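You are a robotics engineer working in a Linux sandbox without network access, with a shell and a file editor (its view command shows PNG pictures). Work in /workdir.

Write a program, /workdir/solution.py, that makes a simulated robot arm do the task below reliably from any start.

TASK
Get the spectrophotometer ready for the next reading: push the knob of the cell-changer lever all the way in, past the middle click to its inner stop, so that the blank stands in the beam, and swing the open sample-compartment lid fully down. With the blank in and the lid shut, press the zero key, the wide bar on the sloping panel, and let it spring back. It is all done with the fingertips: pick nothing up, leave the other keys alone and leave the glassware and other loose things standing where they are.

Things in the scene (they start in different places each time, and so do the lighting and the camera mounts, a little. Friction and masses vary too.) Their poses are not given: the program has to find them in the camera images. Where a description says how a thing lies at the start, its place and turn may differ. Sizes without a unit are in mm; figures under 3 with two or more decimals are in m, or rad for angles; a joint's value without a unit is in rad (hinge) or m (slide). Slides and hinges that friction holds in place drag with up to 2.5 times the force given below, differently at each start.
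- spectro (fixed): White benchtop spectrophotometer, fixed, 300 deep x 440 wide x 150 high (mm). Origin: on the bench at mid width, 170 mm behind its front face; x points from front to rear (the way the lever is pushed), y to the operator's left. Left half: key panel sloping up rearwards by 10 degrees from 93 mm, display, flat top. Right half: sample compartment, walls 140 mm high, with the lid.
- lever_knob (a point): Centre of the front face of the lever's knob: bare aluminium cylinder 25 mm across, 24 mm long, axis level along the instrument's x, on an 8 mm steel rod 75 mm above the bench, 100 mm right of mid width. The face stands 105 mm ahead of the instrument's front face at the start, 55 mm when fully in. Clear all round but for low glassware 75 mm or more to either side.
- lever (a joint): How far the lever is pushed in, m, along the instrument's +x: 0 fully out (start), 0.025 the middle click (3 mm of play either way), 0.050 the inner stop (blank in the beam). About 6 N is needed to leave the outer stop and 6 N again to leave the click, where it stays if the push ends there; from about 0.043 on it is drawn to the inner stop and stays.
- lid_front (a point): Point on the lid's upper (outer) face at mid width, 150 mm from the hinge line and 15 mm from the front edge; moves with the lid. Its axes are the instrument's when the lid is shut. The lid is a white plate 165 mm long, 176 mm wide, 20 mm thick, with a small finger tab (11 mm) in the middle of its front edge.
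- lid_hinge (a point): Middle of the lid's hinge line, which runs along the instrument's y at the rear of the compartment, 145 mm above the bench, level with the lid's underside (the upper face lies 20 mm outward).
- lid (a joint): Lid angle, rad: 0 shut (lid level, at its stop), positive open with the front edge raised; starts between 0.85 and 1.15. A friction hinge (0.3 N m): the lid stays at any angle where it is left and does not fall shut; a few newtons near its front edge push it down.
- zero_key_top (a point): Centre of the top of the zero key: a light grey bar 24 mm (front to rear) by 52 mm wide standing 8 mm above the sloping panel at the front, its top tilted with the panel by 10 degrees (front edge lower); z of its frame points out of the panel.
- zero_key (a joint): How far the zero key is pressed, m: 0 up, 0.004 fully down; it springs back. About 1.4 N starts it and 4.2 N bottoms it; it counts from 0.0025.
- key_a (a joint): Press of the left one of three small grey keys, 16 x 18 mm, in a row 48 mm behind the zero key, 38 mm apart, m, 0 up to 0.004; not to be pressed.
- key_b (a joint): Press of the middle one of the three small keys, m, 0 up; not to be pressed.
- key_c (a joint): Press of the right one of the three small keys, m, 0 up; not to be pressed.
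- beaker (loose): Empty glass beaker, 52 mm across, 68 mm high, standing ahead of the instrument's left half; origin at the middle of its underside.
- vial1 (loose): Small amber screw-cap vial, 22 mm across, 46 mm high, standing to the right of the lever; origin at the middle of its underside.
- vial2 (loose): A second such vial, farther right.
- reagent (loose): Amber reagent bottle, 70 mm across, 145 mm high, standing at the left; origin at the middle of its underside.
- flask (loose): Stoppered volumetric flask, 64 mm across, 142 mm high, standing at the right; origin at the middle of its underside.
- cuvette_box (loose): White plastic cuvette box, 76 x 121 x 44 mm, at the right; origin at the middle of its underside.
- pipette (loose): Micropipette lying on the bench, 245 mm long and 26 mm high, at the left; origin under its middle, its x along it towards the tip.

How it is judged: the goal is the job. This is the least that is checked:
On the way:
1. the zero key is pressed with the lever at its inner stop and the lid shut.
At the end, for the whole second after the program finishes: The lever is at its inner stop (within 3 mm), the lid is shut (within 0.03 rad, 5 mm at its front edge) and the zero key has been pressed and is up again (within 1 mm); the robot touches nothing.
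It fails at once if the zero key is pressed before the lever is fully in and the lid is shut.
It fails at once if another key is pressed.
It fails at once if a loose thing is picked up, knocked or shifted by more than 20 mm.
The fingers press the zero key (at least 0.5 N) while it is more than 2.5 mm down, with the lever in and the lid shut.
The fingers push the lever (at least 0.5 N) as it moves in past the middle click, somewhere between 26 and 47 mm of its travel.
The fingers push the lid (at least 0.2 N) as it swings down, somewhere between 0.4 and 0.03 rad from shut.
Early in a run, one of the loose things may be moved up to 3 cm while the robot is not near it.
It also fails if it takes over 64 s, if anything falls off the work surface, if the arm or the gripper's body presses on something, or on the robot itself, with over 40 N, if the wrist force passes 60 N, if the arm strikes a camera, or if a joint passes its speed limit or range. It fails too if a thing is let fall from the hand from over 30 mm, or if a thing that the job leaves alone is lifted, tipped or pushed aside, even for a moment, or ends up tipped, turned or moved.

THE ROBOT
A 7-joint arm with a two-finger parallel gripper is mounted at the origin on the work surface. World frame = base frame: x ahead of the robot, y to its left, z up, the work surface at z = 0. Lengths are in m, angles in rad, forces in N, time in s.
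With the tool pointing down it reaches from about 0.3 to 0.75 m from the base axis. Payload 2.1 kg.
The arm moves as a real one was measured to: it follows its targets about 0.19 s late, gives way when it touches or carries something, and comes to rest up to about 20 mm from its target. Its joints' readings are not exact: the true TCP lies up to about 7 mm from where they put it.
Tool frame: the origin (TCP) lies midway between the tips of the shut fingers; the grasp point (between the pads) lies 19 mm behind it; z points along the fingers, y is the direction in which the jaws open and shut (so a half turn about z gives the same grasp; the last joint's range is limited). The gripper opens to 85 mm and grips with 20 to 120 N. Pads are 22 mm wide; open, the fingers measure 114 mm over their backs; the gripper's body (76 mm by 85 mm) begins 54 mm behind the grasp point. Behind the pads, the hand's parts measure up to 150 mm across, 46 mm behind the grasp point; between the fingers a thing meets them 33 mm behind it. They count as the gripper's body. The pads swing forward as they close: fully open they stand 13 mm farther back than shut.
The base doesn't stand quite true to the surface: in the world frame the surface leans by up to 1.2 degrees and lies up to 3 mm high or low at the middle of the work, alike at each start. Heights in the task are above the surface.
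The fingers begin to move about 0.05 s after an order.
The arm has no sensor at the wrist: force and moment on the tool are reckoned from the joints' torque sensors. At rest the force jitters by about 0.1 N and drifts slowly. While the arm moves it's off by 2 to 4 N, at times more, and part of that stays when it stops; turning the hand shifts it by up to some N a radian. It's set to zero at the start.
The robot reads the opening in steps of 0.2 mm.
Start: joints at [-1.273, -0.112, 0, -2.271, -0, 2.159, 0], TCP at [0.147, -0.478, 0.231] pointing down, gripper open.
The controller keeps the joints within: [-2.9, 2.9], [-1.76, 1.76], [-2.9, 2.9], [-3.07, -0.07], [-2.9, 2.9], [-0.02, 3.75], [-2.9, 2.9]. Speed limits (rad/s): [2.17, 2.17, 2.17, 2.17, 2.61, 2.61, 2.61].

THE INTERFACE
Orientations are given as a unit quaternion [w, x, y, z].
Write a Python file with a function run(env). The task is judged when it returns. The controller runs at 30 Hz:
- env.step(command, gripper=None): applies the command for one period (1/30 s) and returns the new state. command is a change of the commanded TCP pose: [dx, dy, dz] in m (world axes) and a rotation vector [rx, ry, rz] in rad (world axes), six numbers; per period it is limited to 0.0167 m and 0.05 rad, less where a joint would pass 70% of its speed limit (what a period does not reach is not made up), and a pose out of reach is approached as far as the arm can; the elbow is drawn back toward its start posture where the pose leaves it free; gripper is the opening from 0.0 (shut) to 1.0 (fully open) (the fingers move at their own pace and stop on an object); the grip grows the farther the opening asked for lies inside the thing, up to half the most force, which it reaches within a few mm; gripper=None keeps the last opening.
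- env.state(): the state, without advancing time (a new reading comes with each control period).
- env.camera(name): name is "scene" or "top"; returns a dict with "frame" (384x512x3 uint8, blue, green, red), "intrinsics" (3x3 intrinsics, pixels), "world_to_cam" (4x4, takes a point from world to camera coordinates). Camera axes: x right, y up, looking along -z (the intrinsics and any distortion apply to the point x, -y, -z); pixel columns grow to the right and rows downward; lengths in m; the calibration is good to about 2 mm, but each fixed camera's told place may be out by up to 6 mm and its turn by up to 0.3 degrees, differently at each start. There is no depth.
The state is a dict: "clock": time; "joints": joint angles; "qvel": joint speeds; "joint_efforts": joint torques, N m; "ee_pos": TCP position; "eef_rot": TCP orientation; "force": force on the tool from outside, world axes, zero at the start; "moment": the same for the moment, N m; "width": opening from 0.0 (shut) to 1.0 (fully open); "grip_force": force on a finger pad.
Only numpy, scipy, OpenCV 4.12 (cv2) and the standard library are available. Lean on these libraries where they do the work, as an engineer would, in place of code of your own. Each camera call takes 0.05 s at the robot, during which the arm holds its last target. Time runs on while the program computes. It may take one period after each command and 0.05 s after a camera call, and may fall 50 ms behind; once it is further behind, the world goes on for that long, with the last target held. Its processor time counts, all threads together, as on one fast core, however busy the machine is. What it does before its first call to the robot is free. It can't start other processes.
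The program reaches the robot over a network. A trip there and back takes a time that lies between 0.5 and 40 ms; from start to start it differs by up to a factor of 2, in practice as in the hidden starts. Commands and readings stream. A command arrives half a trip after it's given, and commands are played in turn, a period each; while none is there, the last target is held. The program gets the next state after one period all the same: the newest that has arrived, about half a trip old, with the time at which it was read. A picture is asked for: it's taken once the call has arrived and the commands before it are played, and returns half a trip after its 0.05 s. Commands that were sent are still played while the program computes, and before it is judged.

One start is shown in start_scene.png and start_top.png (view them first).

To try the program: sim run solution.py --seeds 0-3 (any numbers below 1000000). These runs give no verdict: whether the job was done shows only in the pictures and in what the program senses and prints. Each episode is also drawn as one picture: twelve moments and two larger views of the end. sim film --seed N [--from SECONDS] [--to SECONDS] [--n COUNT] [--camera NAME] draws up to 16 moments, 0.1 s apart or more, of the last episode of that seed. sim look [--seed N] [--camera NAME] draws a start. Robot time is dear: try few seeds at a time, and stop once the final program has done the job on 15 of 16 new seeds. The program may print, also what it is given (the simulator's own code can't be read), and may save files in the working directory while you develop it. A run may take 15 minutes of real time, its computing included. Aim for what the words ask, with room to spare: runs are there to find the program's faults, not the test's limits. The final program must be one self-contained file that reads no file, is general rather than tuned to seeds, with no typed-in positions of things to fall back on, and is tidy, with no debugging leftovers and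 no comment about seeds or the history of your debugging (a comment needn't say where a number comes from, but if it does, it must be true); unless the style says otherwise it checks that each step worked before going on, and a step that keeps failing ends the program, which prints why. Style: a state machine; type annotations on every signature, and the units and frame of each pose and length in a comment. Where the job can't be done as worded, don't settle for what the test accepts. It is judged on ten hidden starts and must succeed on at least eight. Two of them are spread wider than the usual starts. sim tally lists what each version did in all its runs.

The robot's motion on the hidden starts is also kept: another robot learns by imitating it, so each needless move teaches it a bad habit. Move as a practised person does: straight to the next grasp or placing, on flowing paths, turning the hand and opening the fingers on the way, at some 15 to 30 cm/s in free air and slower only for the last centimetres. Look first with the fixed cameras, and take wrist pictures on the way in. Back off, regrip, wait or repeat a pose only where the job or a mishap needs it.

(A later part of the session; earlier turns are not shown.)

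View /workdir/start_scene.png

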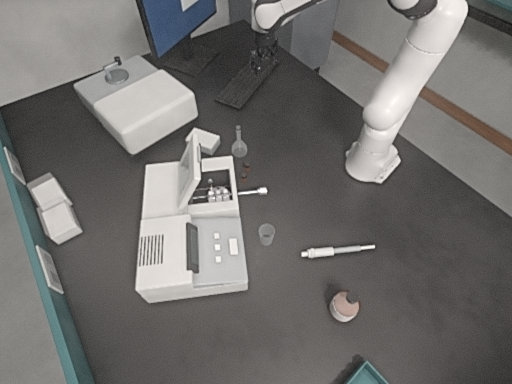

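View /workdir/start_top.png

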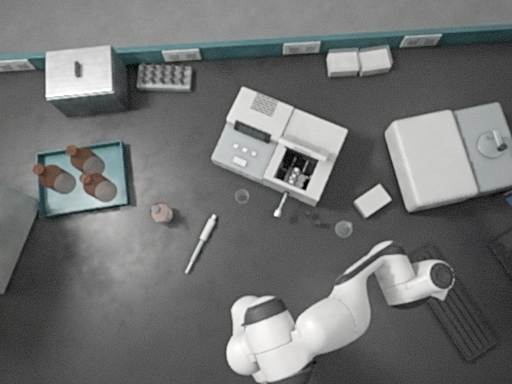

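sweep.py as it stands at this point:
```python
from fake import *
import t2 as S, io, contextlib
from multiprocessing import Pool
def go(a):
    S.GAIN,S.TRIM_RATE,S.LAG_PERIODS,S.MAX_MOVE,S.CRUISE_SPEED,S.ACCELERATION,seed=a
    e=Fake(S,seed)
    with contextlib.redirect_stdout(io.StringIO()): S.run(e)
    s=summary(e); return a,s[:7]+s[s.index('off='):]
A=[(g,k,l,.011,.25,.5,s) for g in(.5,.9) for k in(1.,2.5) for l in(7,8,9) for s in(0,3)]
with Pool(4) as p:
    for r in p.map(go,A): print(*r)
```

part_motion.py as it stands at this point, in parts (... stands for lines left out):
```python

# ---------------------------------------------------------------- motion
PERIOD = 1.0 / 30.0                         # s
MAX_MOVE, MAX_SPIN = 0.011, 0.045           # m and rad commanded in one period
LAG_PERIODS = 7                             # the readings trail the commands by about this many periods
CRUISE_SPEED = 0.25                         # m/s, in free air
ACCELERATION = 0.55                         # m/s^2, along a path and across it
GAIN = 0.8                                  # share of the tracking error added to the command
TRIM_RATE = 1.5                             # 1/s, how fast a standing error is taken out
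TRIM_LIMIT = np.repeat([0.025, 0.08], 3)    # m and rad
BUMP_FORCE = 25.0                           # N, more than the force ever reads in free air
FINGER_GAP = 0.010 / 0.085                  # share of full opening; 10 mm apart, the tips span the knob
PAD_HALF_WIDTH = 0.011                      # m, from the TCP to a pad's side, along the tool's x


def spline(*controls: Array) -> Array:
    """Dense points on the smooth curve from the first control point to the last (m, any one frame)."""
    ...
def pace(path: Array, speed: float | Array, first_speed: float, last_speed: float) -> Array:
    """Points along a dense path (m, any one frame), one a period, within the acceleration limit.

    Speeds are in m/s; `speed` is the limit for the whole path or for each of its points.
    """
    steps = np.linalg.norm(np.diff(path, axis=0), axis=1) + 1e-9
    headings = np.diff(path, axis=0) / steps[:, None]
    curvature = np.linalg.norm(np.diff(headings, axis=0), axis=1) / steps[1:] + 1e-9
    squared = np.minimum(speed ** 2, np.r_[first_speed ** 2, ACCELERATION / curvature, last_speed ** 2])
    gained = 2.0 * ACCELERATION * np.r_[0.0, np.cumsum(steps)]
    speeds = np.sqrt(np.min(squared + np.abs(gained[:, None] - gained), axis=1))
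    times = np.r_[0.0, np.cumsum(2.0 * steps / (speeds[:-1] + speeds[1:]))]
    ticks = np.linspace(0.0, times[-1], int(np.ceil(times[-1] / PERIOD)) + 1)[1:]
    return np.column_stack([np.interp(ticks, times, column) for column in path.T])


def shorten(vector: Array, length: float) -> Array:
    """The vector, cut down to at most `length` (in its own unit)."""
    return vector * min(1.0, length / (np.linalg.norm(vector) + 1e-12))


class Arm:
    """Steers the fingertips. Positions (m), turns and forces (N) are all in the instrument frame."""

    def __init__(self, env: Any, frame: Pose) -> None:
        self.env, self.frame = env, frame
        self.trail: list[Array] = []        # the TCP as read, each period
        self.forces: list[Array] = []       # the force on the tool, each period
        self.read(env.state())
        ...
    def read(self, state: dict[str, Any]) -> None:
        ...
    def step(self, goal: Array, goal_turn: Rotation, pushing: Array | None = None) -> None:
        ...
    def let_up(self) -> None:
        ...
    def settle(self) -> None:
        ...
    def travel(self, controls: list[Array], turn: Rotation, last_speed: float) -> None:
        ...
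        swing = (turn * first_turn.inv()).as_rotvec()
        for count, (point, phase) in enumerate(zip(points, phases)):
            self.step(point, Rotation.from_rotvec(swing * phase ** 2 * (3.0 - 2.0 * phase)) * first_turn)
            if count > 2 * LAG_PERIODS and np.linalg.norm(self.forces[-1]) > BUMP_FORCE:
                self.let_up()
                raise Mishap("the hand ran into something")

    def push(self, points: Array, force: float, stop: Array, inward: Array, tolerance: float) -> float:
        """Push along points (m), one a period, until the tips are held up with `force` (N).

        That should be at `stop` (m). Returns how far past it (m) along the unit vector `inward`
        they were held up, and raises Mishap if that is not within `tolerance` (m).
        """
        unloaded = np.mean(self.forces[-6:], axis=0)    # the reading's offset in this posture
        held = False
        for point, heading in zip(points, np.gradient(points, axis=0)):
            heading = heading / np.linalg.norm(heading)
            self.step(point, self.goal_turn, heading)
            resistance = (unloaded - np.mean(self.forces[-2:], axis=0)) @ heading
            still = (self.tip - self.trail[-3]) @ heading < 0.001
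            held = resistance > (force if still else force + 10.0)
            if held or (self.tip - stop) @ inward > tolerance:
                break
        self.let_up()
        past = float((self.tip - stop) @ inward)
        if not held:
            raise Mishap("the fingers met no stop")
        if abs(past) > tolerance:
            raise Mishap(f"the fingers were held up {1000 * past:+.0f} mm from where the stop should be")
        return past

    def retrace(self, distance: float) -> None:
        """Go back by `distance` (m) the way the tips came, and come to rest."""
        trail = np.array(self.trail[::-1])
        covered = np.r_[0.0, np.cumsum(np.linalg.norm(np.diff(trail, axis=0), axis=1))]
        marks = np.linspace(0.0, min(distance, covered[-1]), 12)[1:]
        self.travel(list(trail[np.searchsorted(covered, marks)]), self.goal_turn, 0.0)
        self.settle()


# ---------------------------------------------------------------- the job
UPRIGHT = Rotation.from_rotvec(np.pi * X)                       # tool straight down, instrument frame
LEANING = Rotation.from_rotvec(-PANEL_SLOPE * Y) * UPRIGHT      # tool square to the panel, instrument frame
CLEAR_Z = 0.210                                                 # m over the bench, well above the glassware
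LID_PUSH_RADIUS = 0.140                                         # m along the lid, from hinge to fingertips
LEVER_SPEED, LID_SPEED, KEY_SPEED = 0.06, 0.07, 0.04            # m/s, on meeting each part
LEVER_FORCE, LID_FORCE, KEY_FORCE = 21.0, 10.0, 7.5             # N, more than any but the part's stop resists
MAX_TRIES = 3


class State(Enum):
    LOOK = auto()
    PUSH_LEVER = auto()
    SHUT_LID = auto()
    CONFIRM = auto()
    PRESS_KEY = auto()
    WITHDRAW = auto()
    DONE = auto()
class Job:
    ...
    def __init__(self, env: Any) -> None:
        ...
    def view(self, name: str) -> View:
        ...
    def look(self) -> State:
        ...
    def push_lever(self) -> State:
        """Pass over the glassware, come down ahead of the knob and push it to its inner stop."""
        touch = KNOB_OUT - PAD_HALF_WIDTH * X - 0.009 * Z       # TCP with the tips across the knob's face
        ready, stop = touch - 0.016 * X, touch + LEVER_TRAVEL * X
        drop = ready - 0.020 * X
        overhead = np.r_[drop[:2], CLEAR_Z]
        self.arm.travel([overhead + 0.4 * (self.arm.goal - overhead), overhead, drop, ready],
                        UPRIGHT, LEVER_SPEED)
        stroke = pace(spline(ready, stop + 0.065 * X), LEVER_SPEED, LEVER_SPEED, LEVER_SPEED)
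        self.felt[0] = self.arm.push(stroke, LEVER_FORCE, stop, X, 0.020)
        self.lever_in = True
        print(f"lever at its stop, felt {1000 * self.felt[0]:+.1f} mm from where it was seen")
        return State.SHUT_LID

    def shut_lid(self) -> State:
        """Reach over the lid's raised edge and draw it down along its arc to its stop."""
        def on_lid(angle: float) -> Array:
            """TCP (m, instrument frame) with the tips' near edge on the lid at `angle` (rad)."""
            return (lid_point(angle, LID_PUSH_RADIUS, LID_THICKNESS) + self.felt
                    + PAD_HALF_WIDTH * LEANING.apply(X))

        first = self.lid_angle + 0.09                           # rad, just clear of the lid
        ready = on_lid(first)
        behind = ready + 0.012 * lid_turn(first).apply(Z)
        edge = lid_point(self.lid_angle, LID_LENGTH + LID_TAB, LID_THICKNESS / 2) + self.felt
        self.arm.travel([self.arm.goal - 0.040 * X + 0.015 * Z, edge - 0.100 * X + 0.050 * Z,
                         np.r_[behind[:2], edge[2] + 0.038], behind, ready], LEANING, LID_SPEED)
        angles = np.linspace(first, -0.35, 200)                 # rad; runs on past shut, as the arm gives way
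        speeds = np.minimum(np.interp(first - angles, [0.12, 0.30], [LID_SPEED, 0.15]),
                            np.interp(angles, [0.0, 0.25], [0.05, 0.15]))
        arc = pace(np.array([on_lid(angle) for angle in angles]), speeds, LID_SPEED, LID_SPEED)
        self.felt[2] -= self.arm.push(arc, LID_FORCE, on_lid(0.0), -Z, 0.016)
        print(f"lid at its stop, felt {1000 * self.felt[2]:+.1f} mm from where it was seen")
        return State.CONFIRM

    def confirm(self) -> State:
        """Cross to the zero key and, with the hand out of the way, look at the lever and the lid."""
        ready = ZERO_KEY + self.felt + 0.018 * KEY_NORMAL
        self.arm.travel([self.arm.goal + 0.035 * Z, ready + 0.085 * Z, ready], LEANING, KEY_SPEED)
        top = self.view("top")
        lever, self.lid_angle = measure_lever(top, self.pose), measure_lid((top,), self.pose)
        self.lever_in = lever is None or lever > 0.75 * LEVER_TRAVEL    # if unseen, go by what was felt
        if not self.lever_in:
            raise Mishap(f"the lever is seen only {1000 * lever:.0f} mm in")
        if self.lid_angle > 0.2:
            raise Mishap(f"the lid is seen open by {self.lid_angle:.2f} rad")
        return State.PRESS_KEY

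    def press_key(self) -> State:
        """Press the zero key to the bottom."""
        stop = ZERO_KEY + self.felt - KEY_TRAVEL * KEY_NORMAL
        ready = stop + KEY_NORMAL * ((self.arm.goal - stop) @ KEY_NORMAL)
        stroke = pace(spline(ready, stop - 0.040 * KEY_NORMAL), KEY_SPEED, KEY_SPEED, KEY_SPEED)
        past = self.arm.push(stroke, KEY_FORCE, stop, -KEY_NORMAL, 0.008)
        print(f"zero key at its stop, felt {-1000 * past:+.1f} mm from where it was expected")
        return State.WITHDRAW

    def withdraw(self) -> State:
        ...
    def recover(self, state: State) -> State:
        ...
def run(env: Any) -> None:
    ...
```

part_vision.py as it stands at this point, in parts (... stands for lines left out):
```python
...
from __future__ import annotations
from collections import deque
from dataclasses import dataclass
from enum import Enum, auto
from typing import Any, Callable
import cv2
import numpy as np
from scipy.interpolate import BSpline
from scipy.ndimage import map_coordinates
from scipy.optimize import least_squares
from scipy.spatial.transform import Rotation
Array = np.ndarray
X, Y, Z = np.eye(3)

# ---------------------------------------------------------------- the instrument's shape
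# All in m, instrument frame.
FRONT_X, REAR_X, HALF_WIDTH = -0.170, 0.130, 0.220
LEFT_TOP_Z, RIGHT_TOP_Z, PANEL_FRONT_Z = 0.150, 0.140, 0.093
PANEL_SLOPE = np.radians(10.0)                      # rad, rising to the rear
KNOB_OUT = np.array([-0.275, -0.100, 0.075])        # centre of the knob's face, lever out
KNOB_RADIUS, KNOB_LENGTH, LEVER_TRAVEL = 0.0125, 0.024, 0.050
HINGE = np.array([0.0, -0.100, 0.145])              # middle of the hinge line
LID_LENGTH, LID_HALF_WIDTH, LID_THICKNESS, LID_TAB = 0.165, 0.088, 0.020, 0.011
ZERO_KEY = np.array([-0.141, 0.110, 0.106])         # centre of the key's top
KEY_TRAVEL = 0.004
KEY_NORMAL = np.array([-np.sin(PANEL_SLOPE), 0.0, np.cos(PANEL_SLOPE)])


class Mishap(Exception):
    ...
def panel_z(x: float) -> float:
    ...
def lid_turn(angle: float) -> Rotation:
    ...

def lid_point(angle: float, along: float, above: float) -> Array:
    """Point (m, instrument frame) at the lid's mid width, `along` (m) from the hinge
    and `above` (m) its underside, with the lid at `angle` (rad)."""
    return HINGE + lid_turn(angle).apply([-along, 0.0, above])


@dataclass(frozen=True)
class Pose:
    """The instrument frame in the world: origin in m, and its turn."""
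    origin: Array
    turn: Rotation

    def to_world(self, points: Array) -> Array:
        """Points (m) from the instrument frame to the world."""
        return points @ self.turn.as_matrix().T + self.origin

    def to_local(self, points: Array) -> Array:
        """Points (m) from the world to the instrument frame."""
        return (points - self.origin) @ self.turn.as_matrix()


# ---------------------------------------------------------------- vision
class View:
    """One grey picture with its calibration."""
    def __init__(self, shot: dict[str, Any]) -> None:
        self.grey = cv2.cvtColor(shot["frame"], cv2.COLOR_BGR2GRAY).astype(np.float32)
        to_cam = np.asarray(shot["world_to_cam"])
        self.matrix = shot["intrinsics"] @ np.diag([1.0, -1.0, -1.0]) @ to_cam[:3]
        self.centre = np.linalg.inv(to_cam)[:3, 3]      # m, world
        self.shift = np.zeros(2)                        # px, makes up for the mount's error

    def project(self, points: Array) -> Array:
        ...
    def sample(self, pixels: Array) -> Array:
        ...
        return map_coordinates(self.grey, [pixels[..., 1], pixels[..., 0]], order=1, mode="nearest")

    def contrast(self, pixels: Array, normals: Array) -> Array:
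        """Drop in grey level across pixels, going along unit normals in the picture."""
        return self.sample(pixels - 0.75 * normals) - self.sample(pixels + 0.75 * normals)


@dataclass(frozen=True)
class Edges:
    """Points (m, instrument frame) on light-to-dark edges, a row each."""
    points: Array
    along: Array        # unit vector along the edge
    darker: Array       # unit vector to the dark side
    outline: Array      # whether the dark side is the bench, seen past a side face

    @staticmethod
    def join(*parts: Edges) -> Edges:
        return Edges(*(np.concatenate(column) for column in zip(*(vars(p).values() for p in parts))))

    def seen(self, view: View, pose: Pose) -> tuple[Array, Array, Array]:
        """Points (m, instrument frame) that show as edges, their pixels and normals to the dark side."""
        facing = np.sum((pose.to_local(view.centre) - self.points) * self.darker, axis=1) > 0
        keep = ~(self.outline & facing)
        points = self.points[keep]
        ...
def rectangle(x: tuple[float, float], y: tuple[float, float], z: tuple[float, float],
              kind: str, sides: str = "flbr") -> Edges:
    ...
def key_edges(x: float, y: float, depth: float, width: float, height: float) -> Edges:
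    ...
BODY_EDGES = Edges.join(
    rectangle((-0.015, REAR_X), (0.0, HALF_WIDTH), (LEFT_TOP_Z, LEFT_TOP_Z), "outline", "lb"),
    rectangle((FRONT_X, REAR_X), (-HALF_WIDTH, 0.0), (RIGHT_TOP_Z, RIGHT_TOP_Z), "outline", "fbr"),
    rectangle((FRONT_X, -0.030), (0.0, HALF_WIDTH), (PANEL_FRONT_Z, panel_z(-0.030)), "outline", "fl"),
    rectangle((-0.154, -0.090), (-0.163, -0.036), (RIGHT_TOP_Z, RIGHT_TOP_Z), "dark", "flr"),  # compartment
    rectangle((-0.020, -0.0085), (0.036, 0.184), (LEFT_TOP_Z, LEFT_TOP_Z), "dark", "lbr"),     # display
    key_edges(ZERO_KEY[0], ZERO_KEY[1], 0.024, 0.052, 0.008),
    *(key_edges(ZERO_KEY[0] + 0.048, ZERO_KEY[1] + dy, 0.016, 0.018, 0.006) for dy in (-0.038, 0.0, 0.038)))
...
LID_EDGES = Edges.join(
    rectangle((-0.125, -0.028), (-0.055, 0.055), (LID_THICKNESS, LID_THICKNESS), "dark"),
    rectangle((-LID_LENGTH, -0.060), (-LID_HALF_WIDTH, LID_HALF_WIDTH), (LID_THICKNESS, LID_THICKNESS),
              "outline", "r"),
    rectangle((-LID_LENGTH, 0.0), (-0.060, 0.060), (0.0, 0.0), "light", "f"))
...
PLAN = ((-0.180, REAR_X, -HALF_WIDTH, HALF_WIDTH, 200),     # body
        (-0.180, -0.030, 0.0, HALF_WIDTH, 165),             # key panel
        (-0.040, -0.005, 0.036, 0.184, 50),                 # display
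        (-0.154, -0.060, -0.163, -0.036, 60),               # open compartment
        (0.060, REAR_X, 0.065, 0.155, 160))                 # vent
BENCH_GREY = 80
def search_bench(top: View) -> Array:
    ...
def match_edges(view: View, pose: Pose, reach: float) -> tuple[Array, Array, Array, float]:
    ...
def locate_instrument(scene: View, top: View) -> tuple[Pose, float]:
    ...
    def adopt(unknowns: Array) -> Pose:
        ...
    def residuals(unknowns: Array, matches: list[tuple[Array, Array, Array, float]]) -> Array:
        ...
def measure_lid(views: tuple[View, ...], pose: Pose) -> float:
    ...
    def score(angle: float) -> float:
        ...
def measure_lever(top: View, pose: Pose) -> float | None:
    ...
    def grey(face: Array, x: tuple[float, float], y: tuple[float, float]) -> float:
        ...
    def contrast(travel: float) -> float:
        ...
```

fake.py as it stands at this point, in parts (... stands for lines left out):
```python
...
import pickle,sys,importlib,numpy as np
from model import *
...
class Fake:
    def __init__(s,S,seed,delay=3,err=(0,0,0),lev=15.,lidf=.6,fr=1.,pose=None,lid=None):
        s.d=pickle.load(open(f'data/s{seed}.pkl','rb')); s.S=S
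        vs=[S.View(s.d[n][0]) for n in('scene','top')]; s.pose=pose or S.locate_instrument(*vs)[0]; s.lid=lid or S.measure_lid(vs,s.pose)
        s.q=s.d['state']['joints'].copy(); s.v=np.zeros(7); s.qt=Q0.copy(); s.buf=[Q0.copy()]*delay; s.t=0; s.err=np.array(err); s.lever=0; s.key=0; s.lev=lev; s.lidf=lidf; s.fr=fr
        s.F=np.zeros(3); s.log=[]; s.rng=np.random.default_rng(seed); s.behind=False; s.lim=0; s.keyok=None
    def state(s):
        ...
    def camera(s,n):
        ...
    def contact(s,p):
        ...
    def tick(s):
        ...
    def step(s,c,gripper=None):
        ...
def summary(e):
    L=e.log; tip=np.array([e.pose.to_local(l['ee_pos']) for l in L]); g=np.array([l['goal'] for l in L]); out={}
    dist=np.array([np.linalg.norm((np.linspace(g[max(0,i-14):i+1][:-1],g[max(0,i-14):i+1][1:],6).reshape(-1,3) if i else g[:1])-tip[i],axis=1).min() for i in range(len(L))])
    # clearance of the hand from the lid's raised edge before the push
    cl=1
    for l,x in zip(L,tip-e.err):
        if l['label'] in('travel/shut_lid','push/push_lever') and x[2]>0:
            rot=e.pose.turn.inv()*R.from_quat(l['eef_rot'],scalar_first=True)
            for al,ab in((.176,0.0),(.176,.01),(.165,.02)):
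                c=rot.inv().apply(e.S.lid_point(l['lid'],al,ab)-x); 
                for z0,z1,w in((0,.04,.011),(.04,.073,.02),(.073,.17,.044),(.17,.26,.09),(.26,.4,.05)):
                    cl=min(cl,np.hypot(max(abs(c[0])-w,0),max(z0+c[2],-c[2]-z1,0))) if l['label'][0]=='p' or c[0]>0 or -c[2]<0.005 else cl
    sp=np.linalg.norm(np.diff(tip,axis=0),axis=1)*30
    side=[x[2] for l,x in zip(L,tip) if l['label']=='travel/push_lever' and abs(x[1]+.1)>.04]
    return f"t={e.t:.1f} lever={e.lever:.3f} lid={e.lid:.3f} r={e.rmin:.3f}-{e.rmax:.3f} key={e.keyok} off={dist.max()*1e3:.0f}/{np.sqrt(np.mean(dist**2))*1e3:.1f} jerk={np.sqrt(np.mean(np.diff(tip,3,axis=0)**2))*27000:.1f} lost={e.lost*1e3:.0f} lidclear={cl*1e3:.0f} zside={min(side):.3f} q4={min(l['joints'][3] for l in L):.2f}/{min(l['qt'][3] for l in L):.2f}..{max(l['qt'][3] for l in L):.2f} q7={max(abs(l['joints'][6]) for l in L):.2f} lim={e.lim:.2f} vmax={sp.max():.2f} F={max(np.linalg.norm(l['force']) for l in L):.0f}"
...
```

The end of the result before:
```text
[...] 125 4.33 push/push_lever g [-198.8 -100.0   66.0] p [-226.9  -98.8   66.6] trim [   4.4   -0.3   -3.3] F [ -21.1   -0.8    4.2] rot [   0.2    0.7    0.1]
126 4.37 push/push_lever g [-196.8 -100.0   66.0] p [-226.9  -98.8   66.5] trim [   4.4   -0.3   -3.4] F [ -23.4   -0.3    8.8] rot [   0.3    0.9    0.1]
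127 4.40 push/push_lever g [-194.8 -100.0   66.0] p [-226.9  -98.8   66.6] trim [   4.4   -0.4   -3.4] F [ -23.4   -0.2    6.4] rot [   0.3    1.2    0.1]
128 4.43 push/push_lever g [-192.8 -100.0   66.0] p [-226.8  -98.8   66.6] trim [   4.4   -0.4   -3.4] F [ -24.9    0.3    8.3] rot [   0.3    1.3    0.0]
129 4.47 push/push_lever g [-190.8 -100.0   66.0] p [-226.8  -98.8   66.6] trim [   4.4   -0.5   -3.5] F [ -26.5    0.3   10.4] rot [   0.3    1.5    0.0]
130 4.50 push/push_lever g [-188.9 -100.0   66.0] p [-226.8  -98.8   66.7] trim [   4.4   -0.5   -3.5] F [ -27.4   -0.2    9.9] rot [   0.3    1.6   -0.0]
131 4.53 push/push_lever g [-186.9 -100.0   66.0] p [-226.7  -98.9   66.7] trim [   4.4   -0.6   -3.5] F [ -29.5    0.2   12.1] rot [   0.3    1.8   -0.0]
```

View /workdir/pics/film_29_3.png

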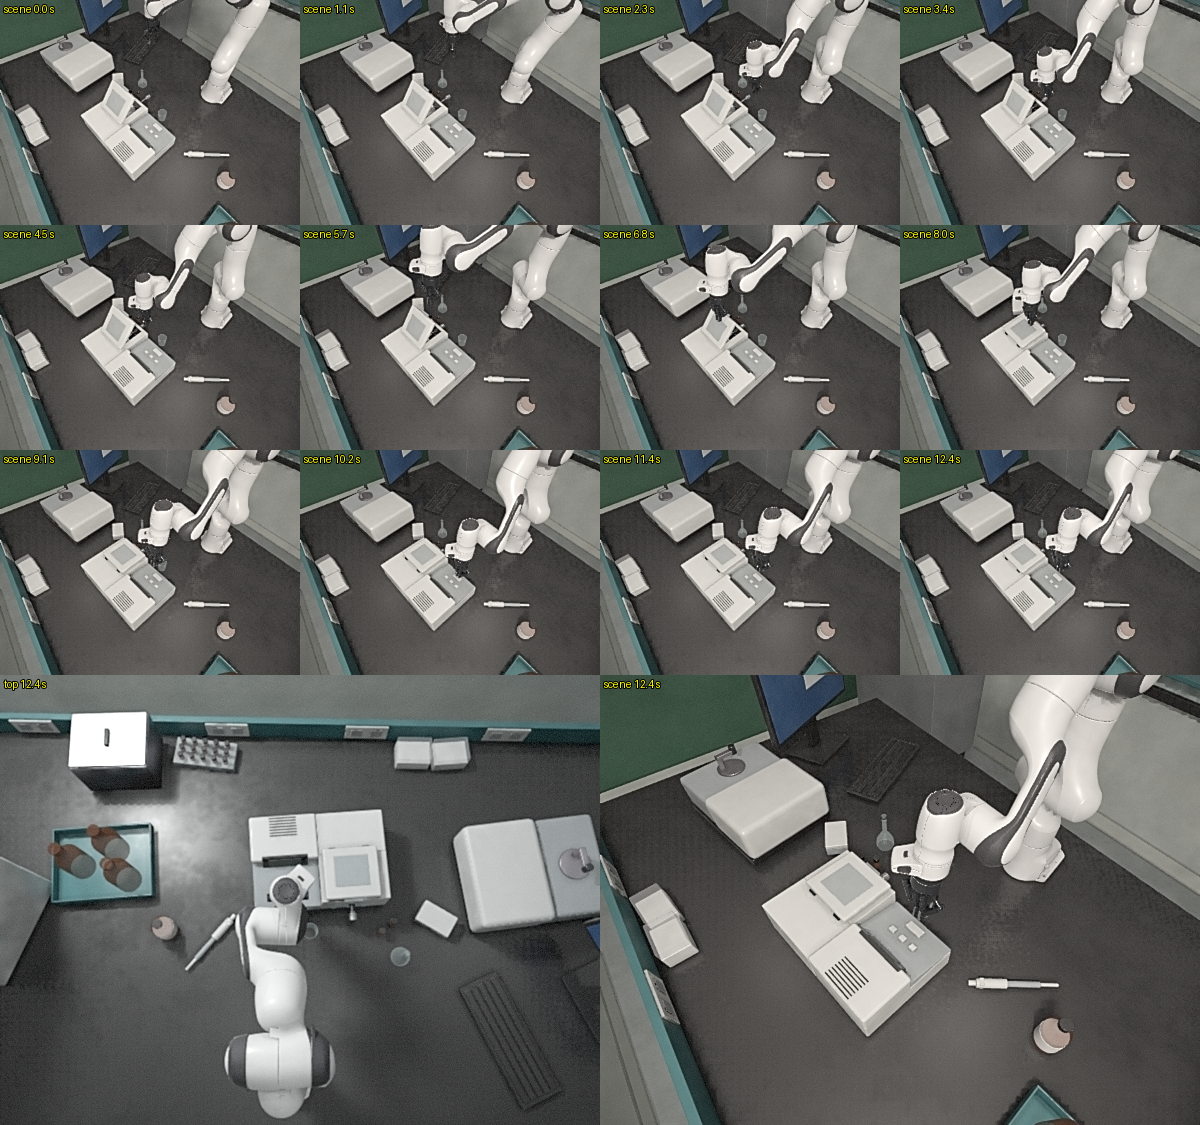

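```bash
cd /workdir; export OMP_NUM_THREADS=1 OPENBLAS_NUM_THREADS=1
python3 - <<'E'
t=open('part_motion.py').read()
a=t.index('    def push(self, points'); b=t.index('    def retrace(')
t=t[:a]+'''    def push(self, points: Array, stop: Stop) -> float:
        """Push along points (m), one a period, until the tips are held up.

        Returns how far past `stop` (m) that was, and raises Mishap if it was not the stop.
        """
        unloaded = np.mean(self.forces[-6:], axis=0)    # N, the reading's offset in this posture
        first_touch = np.inf                            # m past the stop, so negative once touched
        held = False
        for point, heading in zip(points, np.gradient(points, axis=0)):
            heading = heading / np.linalg.norm(heading)
            self.step(point, self.goal_turn, heading)
            past = float((self.tip - stop.place) @ stop.inward)
            resistance = (unloaded - np.mean(self.forces[-2:], axis=0)) @ heading
            if resistance > TOUCH_FORCE:
                first_touch = min(first_touch, past)
            needed = 2.0 * TOUCH_FORCE if past - first_touch > stop.stroke else stop.force
            still = (self.tip - self.trail[-3]) @ heading < 0.001
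            held = resistance > (needed if still else stop.force + 10.0)
            if held or past > stop.tolerance:
                break
        self.let_up()
        if not held:
            raise Mishap("the fingers met no stop")
        if abs(past) > stop.tolerance:
            raise Mishap(f"the fingers were held up {1000 * past:+.0f} mm from where the stop should be")
        return past

'''+t[b:]
t=t.replace('''class Arm:
''','''@dataclass(frozen=True)
class Stop:
    """The end of a part's travel, as the fingertips should find it. Instrument frame."""
    place: Array            # m, the TCP with the part at its stop
    inward: Array           # unit vector, the way the part moves there
    tolerance: float        # m, along `inward`
    force: float            # N, more than the part resists anywhere short of the stop
    stroke: float = np.inf  # m; once pushed this far the part is home, and a light force will do


class Arm:
''')
t=t.replace('''BUMP_FORCE =''','''TOUCH_FORCE = 4.5                           # N, more than the force wanders during a slow approach
BUMP_FORCE =''')
t=t.replace('''GAIN = 0.8 ''','''EASING = 3.0                                # 1/s, speed shed per m on the way in to a path's end
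GAIN = 0.6 ''')
t=t.replace('''    speeds = np.sqrt(np.min(squared + np.abs(gained[:, None] - gained), axis=1))
''','''    speeds = np.sqrt(np.min(squared + np.abs(gained[:, None] - gained), axis=1))
    speeds = np.minimum(speeds, max(last_speed, 0.04) + EASING * (covered[-1] - covered))
''').replace('''    gained = 2.0 * ACCELERATION * np.r_[0.0, np.cumsum(steps)]
''','''    covered = np.r_[0.0, np.cumsum(steps)]
    gained = 2.0 * ACCELERATION * covered
''')
t=t.replace('''LEVER_FORCE, LID_FORCE, KEY_FORCE = 21.0, 10.0, 7.5             # N, more than any but the part's stop resists
''','')
t=t.replace('''        stroke = pace(spline(ready, stop + 0.065 * X), LEVER_SPEED, LEVER_SPEED, LEVER_SPEED)
        self.felt[0] = self.arm.push(stroke, LEVER_FORCE, stop, X, 0.020)
''','''        line = pace(spline(ready, stop.place + 0.070 * X), LEVER_SPEED, LEVER_SPEED, LEVER_SPEED)
        self.felt[0] = self.arm.push(line, stop)
''').replace('''        ready, stop = touch - 0.016 * X, touch + LEVER_TRAVEL * X
''','''        stop = Stop(touch + LEVER_TRAVEL * X, X, tolerance=0.020, force=25.0, stroke=LEVER_DRAWN_IN)
        ready = touch - 0.014 * X
''')
t=t.replace("self.arm.push(arc, LID_FORCE, on_lid(0.0), -Z, 0.016)","self.arm.push(arc, Stop(on_lid(0.0), -Z, tolerance=0.016, force=10.0))")
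a=t.index('        stop = ZERO_KEY + self.felt - KEY'); b=t.index('        print(f"zero key')
t=t[:a]+'''        stop = Stop(ZERO_KEY + self.felt - KEY_TRAVEL * KEY_NORMAL, -KEY_NORMAL, tolerance=0.010, force=7.5)
        line = pace(spline(self.arm.goal, stop.place - 0.040 * KEY_NORMAL), KEY_SPEED, KEY_SPEED, KEY_SPEED)
        past = self.arm.push(line, stop)
'''+t[b:]
t=t.replace("self.felt + 0.018 * KEY_NORMAL","self.felt + 0.015 * KEY_NORMAL")
open('part_motion.py','w').write(t)
t=open('part_vision.py').read()
t=t.replace("KNOB_RADIUS, KNOB_LENGTH, LEVER_TRAVEL = 0.0125, 0.024, 0.050\n","LEVER_TRAVEL, LEVER_DRAWN_IN = 0.050, 0.043         # to the inner stop; to where it is drawn there\n")
open('part_vision.py','w').write(t)
t=open('fake.py').read()
t=t.replace("        s.F=np.zeros(3); s.log","        s.ml,s.mv=S.__dict__.setdefault('_ml',S.measure_lid),0; S.measure_lid=lambda v,p:s.lid; S.measure_lever=lambda v,p:s.lever\n        s.F=np.zeros(3); s.log").replace("lid or S.measure_lid(vs","lid or getattr(S,'_ml',S.measure_lid)(vs")
t=t.replace("return f\"t=","slow=[min(v for l,v,x in zip(L[1:],np.diff(tip,axis=0)@ax*30,tip[1:]) if l['label']==lab and c(x)) for lab,ax,c in(('push/push_lever',np.array([1,0,0]),lambda x:-.31<x[0]-e.err[0]<-.287),('push/press_key',np.array([0,0,-1]),lambda x:x[2]-e.err[2]>.108))]\n    return f\"slow={slow[0]:.3f},{slow[1]:.3f} t=")
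open('fake.py','w').write(t)
E
cat part_vision.py part_motion.py > t2.py
cat > sweep.py <<'E'
from fake import *
import t2 as S, io, contextlib
from multiprocessing import Pool
def go(a):
    S.GAIN,S.TRIM_RATE,S.LAG_PERIODS,S.EASING,S.ACCELERATION,seed=a
    e=Fake(S,seed,lev=12)
    with contextlib.redirect_stdout(io.StringIO()): S.run(e)
    s=summary(e); return a,s[:24]+s[s.index('off='):]
A=[(g,k,l,ea,.5,s) for g in(.4,.6,.8) for k in(1.5,) for l in(7,8) for ea in (2,3) for s in(0,3)]
with Pool(4) as p:
    for r in p.map(go,A): print(*r)
E
python3 sweep.py
```

```text
(0.4, 1.5, 7, 2, 0.5, 0) slow=0.064,0.018 t=12.8 off=12/5.2 jerk=13.5 lost=0 lidclear=25 zside=0.192 q4=-2.69/-2.67..-1.50 q7=0.48 lim=0.53 vmax=0.28 F=17
(0.4, 1.5, 7, 2, 0.5, 3) slow=0.063,0.020 t=11.9 off=11/5.1 jerk=13.7 lost=2 lidclear=24 zside=0.195 q4=-2.75/-2.73..-1.85 q7=0.71 lim=0.85 vmax=0.29 F=16
(0.4, 1.5, 7, 3, 0.5, 0) slow=0.063,0.013 t=12.4 off=12/5.4 jerk=16.8 lost=0 lidclear=25 zside=0.190 q4=-2.70/-2.68..-1.50 q7=0.50 lim=0.53 vmax=0.28 F=21
(0.4, 1.5, 7, 3, 0.5, 3) slow=0.063,0.021 t=11.6 off=12/5.3 jerk=16.4 lost=2 lidclear=24 zside=0.195 q4=-2.75/-2.73..-1.85 q7=0.71 lim=0.82 vmax=0.29 F=20
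(0.4, 1.5, 8, 2, 0.5, 0) slow=0.061,0.019 t=12.9 off=14/5.3 jerk=14.1 lost=0 lidclear=20 zside=0.189 q4=-2.69/-2.68..-1.52 q7=0.48 lim=0.52 vmax=0.27 F=24
(0.4, 1.5, 8, 2, 0.5, 3) slow=0.060,0.021 t=12.0 off=13/5.1 jerk=15.2 lost=2 lidclear=21 zside=0.193 q4=-2.75/-2.73..-1.87 q7=0.70 lim=0.84 vmax=0.27 F=23
(0.4, 1.5, 8, 3, 0.5, 0) slow=0.059,0.016 t=12.5 off=15/5.5 jerk=13.9 lost=0 lidclear=20 zside=0.187 q4=-2.70/-2.68..-1.52 q7=0.49 lim=0.53 vmax=0.27 F=21
(0.4, 1.5, 8, 3, 0.5, 3) slow=0.058,0.023 t=11.7 off=14/5.3 jerk=14.0 lost=3 lidclear=21 zside=0.193 q4=-2.75/-2.73..-1.87 q7=0.70 lim=0.82 vmax=0.27 F=25
(0.6, 1.5, 7, 2, 0.5, 0) slow=0.062,0.015 t=12.7 off=10/4.5 jerk=13.7 lost=0 lidclear=25 zside=0.191 q4=-2.69/-2.67..-1.50 q7=0.48 lim=0.54 vmax=0.28 F=18
(0.6, 1.5, 7, 2, 0.5, 3) slow=0.062,0.013 t=11.9 off=10/4.5 jerk=14.6 lost=2 lidclear=24 zside=0.195 q4=-2.74/-2.72..-1.85 q7=0.71 lim=0.85 vmax=0.29 F=17
(0.6, 1.5, 7, 3, 0.5, 0) slow=0.057,0.007 t=12.3 off=10/4.7 jerk=16.7 lost=0 lidclear=25 zside=0.190 q4=-2.69/-2.67..-1.50 q7=0.50 lim=0.54 vmax=0.28 F=22
(0.6, 1.5, 7, 3, 0.5, 3) slow=0.059,0.013 t=11.5 off=10/4.7 jerk=17.0 lost=2 lidclear=24 zside=0.195 q4=-2.75/-2.73..-1.85 q7=0.71 lim=0.85 vmax=0.29 F=20
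(0.6, 1.5, 8, 2, 0.5, 0) slow=0.059,0.016 t=12.8 off=12/4.6 jerk=13.7 lost=0 lidclear=21 zside=0.189 q4=-2.69/-2.67..-1.52 q7=0.48 lim=0.53 vmax=0.27 F=26
(0.6, 1.5, 8, 2, 0.5, 3) slow=0.059,0.015 t=11.9 off=11/4.4 jerk=15.9 lost=3 lidclear=22 zside=0.193 q4=-2.74/-2.72..-1.87 q7=0.70 lim=0.85 vmax=0.27 F=22
(0.6, 1.5, 8, 3, 0.5, 0) slow=0.056,0.010 t=12.4 off=12/4.8 jerk=13.9 lost=0 lidclear=21 zside=0.187 q4=-2.69/-2.67..-1.53 q7=0.49 lim=0.54 vmax=0.27 F=23
(0.6, 1.5, 8, 3, 0.5, 3) slow=0.057,0.016 t=11.6 off=11/4.6 jerk=16.0 lost=3 lidclear=22 zside=0.193 q4=-2.75/-2.73..-1.87 q7=0.70 lim=0.83 vmax=0.27 F=27
(0.8, 1.5, 7, 2, 0.5, 0) slow=0.062,0.011 t=12.6 off=9/4.1 jerk=14.7 lost=0 lidclear=26 zside=0.191 q4=-2.69/-2.67..-1.50 q7=0.48 lim=0.55 vmax=0.29 F=23
(0.8, 1.5, 7, 2, 0.5, 3) slow=0.056,0.006 t=11.8 off=10/4.1 jerk=16.2 lost=2 lidclear=24 zside=0.195 q4=-2.74/-2.72..-1.85 q7=0.70 lim=0.89 vmax=0.29 F=20
(0.8, 1.5, 7, 3, 0.5, 0) slow=0.052,0.003 t=12.3 off=9/4.3 jerk=16.8 lost=0 lidclear=26 zside=0.190 q4=-2.69/-2.67..-1.51 q7=0.50 lim=0.55 vmax=0.29 F=25
(0.8, 1.5, 7, 3, 0.5, 3) slow=0.059,0.005 t=11.4 off=10/4.2 jerk=17.7 lost=2 lidclear=24 zside=0.196 q4=-2.74/-2.72..-1.85 q7=0.71 lim=0.89 vmax=0.29 F=22
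(0.8, 1.5, 8, 2, 0.5, 0) slow=0.057,0.013 t=12.7 off=10/4.1 jerk=12.4 lost=0 lidclear=22 zside=0.189 q4=-2.69/-2.67..-1.52 q7=0.48 lim=0.55 vmax=0.28 F=27
(0.8, 1.5, 8, 2, 0.5, 3) slow=0.058,0.007 t=11.8 off=10/4.0 jerk=16.2 lost=3 lidclear=23 zside=0.193 q4=-2.74/-2.72..-1.87 q7=0.70 lim=0.88 vmax=0.27 F=26
(0.8, 1.5, 8, 3, 0.5, 0) slow=0.053,0.005 t=12.4 off=11/4.3 jerk=13.5 lost=0 lidclear=22 zside=0.187 q4=-2.69/-2.67..-1.53 q7=0.49 lim=0.55 vmax=0.27 F=22
(0.8, 1.5, 8, 3, 0.5, 3) slow=0.053,0.009 t=11.5 off=10/4.1 jerk=16.5 lost=4 lidclear=23 zside=0.194 q4=-2.74/-2.72..-1.87 q7=0.70 lim=0.86 vmax=0.27 F=28
```

```bash
cd /workdir; export OMP_NUM_THREADS=1 OPENBLAS_NUM_THREADS=1
cat > flask.py <<'E'
import pickle,numpy as np,cv2
from t2 import *
np.set_printoptions(precision=3,suppress=True)
top=[(204,210),(539,195),(846,181),(1188,189),(1479,184),(202,437),(532,451),(856,463),(1177,459),(1477,435),(199,677),(534,697),(838,677),(1167,686),(1481,678),(211,938),(526,956),(855,939),(1161,938),(1491,965)]
tiles=[]
for s in range(20):
    d=pickle.load(open(f'data/s{s}.pkl','rb')); vs=[View(d[n][0]) for n in('scene','top')]; pose,_=locate_instrument(*vs)
    u=np.array([top[s][0]%320+120,top[s][1]%250+50.]); 
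    p=least_squares(lambda p:vs[1].project(np.r_[p,.03])-u,[.3,-.3]).x; p=np.r_[p,0]
    print(s,'world',p[:2],'local',pose.to_local(p)[:2],'instr',pose.origin[:2],round(pose.turn.as_euler('zyx')[0],2),'knob',pose.to_world(KNOB_OUT)[:2],'lever',measure_lever(vs[1],pose))
    t=[]
    for v,n in zip(vs,('scene','top')):
        c=v.project(p+[0,0,.05]).astype(int); t.append(cv2.resize(d[n][0]['frame'][c[1]-24:c[1]+24,c[0]-20:c[0]+20],None,fx=5,fy=5,interpolation=cv2.INTER_CUBIC))
    tiles.append(np.hstack(t))
cv2.imwrite('pics/flask.png',np.vstack([np.hstack(tiles[i:i+5]) for i in range(0,20,5)]))
E
python3 flask.py
```

View /workdir/pics/flask.png

```text
0 world [ 0.246 -0.289] local [-0.477 -0.245] instr [ 0.702 -0.008] 0.08 knob [ 0.435 -0.129] lever 0.0024999999999999996
1 world [ 0.302 -0.338] local [-0.473 -0.285] instr [0.731 0.01 ] 0.14 knob [ 0.472 -0.127] lever 0.0024999999999999996
2 world [ 0.343 -0.295] local [-0.351 -0.328] instr [0.715 0.009] -0.07 knob [ 0.434 -0.073] lever 0.0024999999999999996
3 world [ 0.319 -0.368] local [-0.352 -0.252] instr [ 0.645 -0.083] 0.1 knob [ 0.381 -0.209] lever 0.0024999999999999996
4 world [ 0.369 -0.271] local [-0.373 -0.259] instr [0.705 0.035] 0.13 knob [ 0.445 -0.1  ] lever 0.005
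5 world [ 0.317 -0.273] local [-0.38  -0.297] instr [0.71  0.007] -0.04 knob [ 0.431 -0.08 ] lever 0.0024999999999999996
6 world [ 0.305 -0.332] local [-0.415 -0.34 ] instr [ 0.733 -0.009] -0.04 knob [ 0.454 -0.097] lever 0.0024999999999999996
7 world [ 0.267 -0.335] local [-0.443 -0.353] instr [0.7   0.029] 0.02 knob [ 0.428 -0.078] lever 0.0024999999999999996
8 world [ 0.24  -0.336] local [-0.406 -0.437] instr [0.728 0.007] -0.21 knob [ 0.437 -0.034] lever 0.0
9 world [ 0.343 -0.258] local [-0.393 -0.208] instr [0.68  0.032] 0.22 knob [ 0.433 -0.126] lever 0.0024999999999999996
10 world [ 0.363 -0.286] local [-0.289 -0.279] instr [ 0.722 -0.106] -0.3 knob [ 0.43  -0.119] lever 0.0024999999999999996
11 world [ 0.31  -0.326] local [-0.392 -0.282] instr [ 0.669 -0.004] 0.11 knob [ 0.406 -0.132] lever 0.0024999999999999996
12 world [ 0.364 -0.268] local [-0.31  -0.475] instr [0.712 0.18 ] -0.08 knob [0.429 0.103] lever 0.0024999999999999996
13 world [ 0.33  -0.298] local [-0.418 -0.257] instr [0.712 0.01 ] 0.13 knob [ 0.452 -0.123] lever 0.0024999999999999996
14 world [ 0.36  -0.288] local [-0.367 -0.139] instr [ 0.675 -0.055] 0.28 knob [ 0.438 -0.226] lever 0.0024999999999999996
15 world [ 0.327 -0.309] local [-0.45  -0.408] instr [0.708 0.164] 0.16 knob [0.452 0.023] lever 0.0024999999999999996
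16 world [ 0.294 -0.297] local [-0.402 -0.24 ] instr [ 0.71  -0.083] -0.06 knob [ 0.429 -0.164] lever 0.0024999999999999996
17 world [ 0.334 -0.314] local [-0.364 -0.337] instr [0.705 0.016] -0.02 knob [ 0.428 -0.078] lever 0.0024999999999999996
18 world [ 0.318 -0.267] local [-0.367 -0.421] instr [0.713 0.129] -0.07 knob [0.431 0.048] lever 0.005
19 world [ 0.235 -0.318] local [-0.373 -0.452] instr [ 0.732 -0.009] -0.32 knob [ 0.44  -0.016] lever 0.0024999999999999996
```

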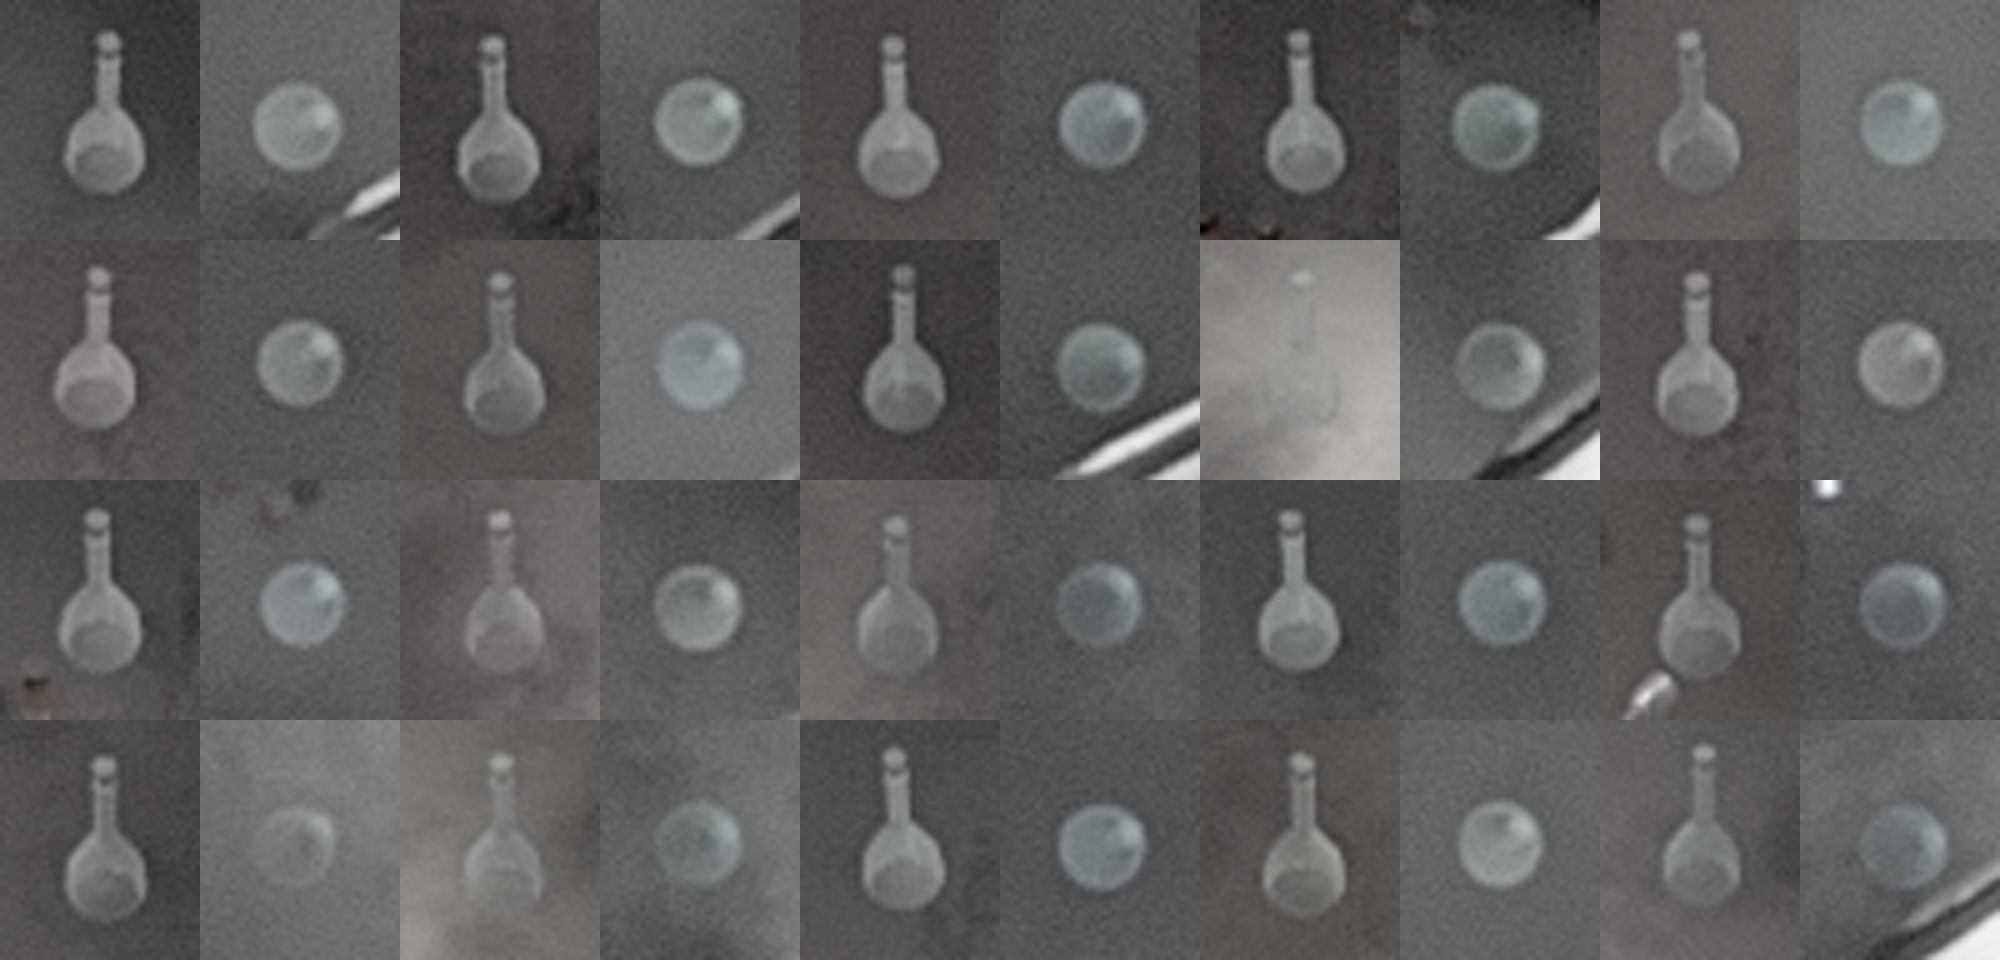

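```bash
cd /workdir; export OMP_NUM_THREADS=1 OPENBLAS_NUM_THREADS=1
cat >> part_vision.py <<'E'


def find_flask(views: tuple[View, ...], pose: Pose) -> Array | None:
    """Foot of the flask (m, instrument frame) if it stands ahead or to the right of the knob, near it."""
    bulb_radius, bulb_z, neck_radius, neck_z = 0.032, 0.032, 0.008, np.linspace(0.085, 0.125, 5)     # m
    ahead, aside = np.mgrid[-0.190:0.060:0.004, -0.160:0.030:0.004]         # m, from the knob
    feet = np.column_stack([KNOB_OUT[0] + ahead.ravel(), KNOB_OUT[1] + aside.ravel(), np.zeros(ahead.size)])
    turns = np.linspace(0.0, 2.0 * np.pi, 20, endpoint=False)
    round_normals = np.column_stack([np.cos(turns), np.sin(turns)])
    scores = np.zeros(len(feet))
    for view in views:
        bulbs = pose.to_world(feet + bulb_z * Z)
        scale = view.focal / np.linalg.norm(bulbs - view.centre, axis=1)[:, None, None]     # px/m
        rims = view.project(bulbs)[:, None] + scale * bulb_radius * round_normals
        scores += np.clip(view.contrast(rims, round_normals), -10.0, 10.0).mean(axis=1) / len(views)
    return (feet[scores.argmax()], scores.max())
E
sed -i 's|        self.shift = np.zeros(2)                        # px|        self.focal = shot["intrinsics"][0][0]           # px\n&|' part_vision.py
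cat part_vision.py part_motion.py > t2.py
cat > flask2.py <<'E'
import pickle,numpy as np,time,re,subprocess
import t2
from t2 import *
np.set_printoptions(precision=3,suppress=True)
truth=[(-0.477,-0.245),(-0.473,-0.285),(-0.351,-0.328),(-0.352,-0.252),(-0.373,-0.259),(-0.38,-0.297),(-0.415,-0.34),(-0.443,-0.353),(-0.406,-0.437),(-0.393,-0.208),(-0.289,-0.279),(-0.392,-0.282),(-0.31,-0.475),(-0.418,-0.257),(-0.367,-0.139),(-0.45,-0.408),(-0.402,-0.24),(-0.364,-0.337),(-0.367,-0.421),(-0.373,-0.452)]
for s in range(20):
    d=pickle.load(open(f'data/s{s}.pkl','rb')); vs=[View(d[n][0]) for n in('scene','top')]; pose,_=locate_instrument(*vs)
    t=time.process_time(); r=find_flask(vs,pose); t=time.process_time()-t
    sh=np.r_[np.array(truth[s])-[-.35,-.17],0]   # move the search window over the flask
    r2=find_flask(vs,Pose(pose.to_world(sh),pose.turn))
    print(s,truth[s],r,'| over flask',r2,round(t,3))
E
python3 flask2.py
```

```text
0 (-0.477, -0.245) (array([-0.465, -0.232,  0.   ]), np.float64(6.461097955703735)) | over flask (array([-0.349, -0.168,  0.   ]), np.float64(7.052884101867676)) 0.011
1 (-0.473, -0.285) (array([-0.217, -0.184,  0.   ]), np.float64(4.240497827529907)) | over flask (array([-0.345, -0.168,  0.   ]), np.float64(6.713690161705017)) 0.011
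2 (-0.351, -0.328) (array([-0.217, -0.148,  0.   ]), np.float64(2.9063645601272583)) | over flask (array([-0.345, -0.172,  0.   ]), np.float64(7.165017127990723)) 0.01
3 (-0.352, -0.252) (array([-0.353, -0.252,  0.   ]), np.float64(6.380954027175903)) | over flask (array([-0.349, -0.168,  0.   ]), np.float64(7.119942903518677)) 0.01
4 (-0.373, -0.259) (array([-0.369, -0.26 ,  0.   ]), np.float64(7.171158790588379)) | over flask (array([-0.345, -0.172,  0.   ]), np.float64(7.508216381072998)) 0.009
5 (-0.38, -0.297) (array([-0.217, -0.096,  0.   ]), np.float64(3.3723639249801636)) | over flask (array([-0.345, -0.168,  0.   ]), np.float64(7.455338954925537)) 0.009
6 (-0.415, -0.34) (array([-0.217, -0.156,  0.   ]), np.float64(2.464124917984009)) | over flask (array([-0.349, -0.168,  0.   ]), np.float64(7.438971519470215)) 0.01
7 (-0.443, -0.353) (array([-0.217, -0.152,  0.   ]), np.float64(3.3651593923568726)) | over flask (array([-0.349, -0.168,  0.   ]), np.float64(7.39870548248291)) 0.01
8 (-0.406, -0.437) (array([-0.237, -0.076,  0.   ]), np.float64(3.4463841319084167)) | over flask (array([-0.349, -0.168,  0.   ]), np.float64(4.921460531651974)) 0.011
9 (-0.393, -0.208) (array([-0.389, -0.208,  0.   ]), np.float64(6.9296252727508545)) | over flask (array([-0.345, -0.172,  0.   ]), np.float64(7.009176731109619)) 0.011
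10 (-0.289, -0.279) (array([-0.277, -0.26 ,  0.   ]), np.float64(4.690866470336914)) | over flask (array([-0.345, -0.168,  0.   ]), np.float64(7.340345144271851)) 0.01
11 (-0.392, -0.282) (array([-0.225, -0.152,  0.   ]), np.float64(2.9488404989242554)) | over flask (array([-0.349, -0.164,  0.   ]), np.float64(7.499112367630005)) 0.01
12 (-0.31, -0.475) (array([-0.241, -0.116,  0.   ]), np.float64(2.8865721225738525)) | over flask (array([-0.345, -0.168,  0.   ]), np.float64(7.24256443977356)) 0.009
13 (-0.418, -0.257) (array([-0.413, -0.256,  0.   ]), np.float64(6.884220600128174)) | over flask (array([-0.345, -0.172,  0.   ]), np.float64(7.101329326629639)) 0.009
14 (-0.367, -0.139) (array([-0.365, -0.14 ,  0.   ]), np.float64(6.814131140708923)) | over flask (array([-0.349, -0.168,  0.   ]), np.float64(6.329828500747681)) 0.01
15 (-0.45, -0.408) (array([-0.217, -0.18 ,  0.   ]), np.float64(3.394101142883301)) | over flask (array([-0.349, -0.164,  0.   ]), np.float64(6.113407373428345)) 0.009
16 (-0.402, -0.24) (array([-0.397, -0.236,  0.   ]), np.float64(7.457394599914551)) | over flask (array([-0.345, -0.168,  0.   ]), np.float64(6.879509687423706)) 0.01
17 (-0.364, -0.337) (array([-0.217, -0.184,  0.   ]), np.float64(4.4378252029418945)) | over flask (array([-0.349, -0.172,  0.   ]), np.float64(7.0687384605407715)) 0.011
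18 (-0.367, -0.421) (array([-0.217, -0.148,  0.   ]), np.float64(3.7108218669891357)) | over flask (array([-0.345, -0.168,  0.   ]), np.float64(7.371568202972412)) 0.01
19 (-0.373, -0.452) (array([-0.225, -0.096,  0.   ]), np.float64(3.91427743434906)) | over flask (array([-0.349, -0.168,  0.   ]), np.float64(7.634427070617676)) 0.009
```

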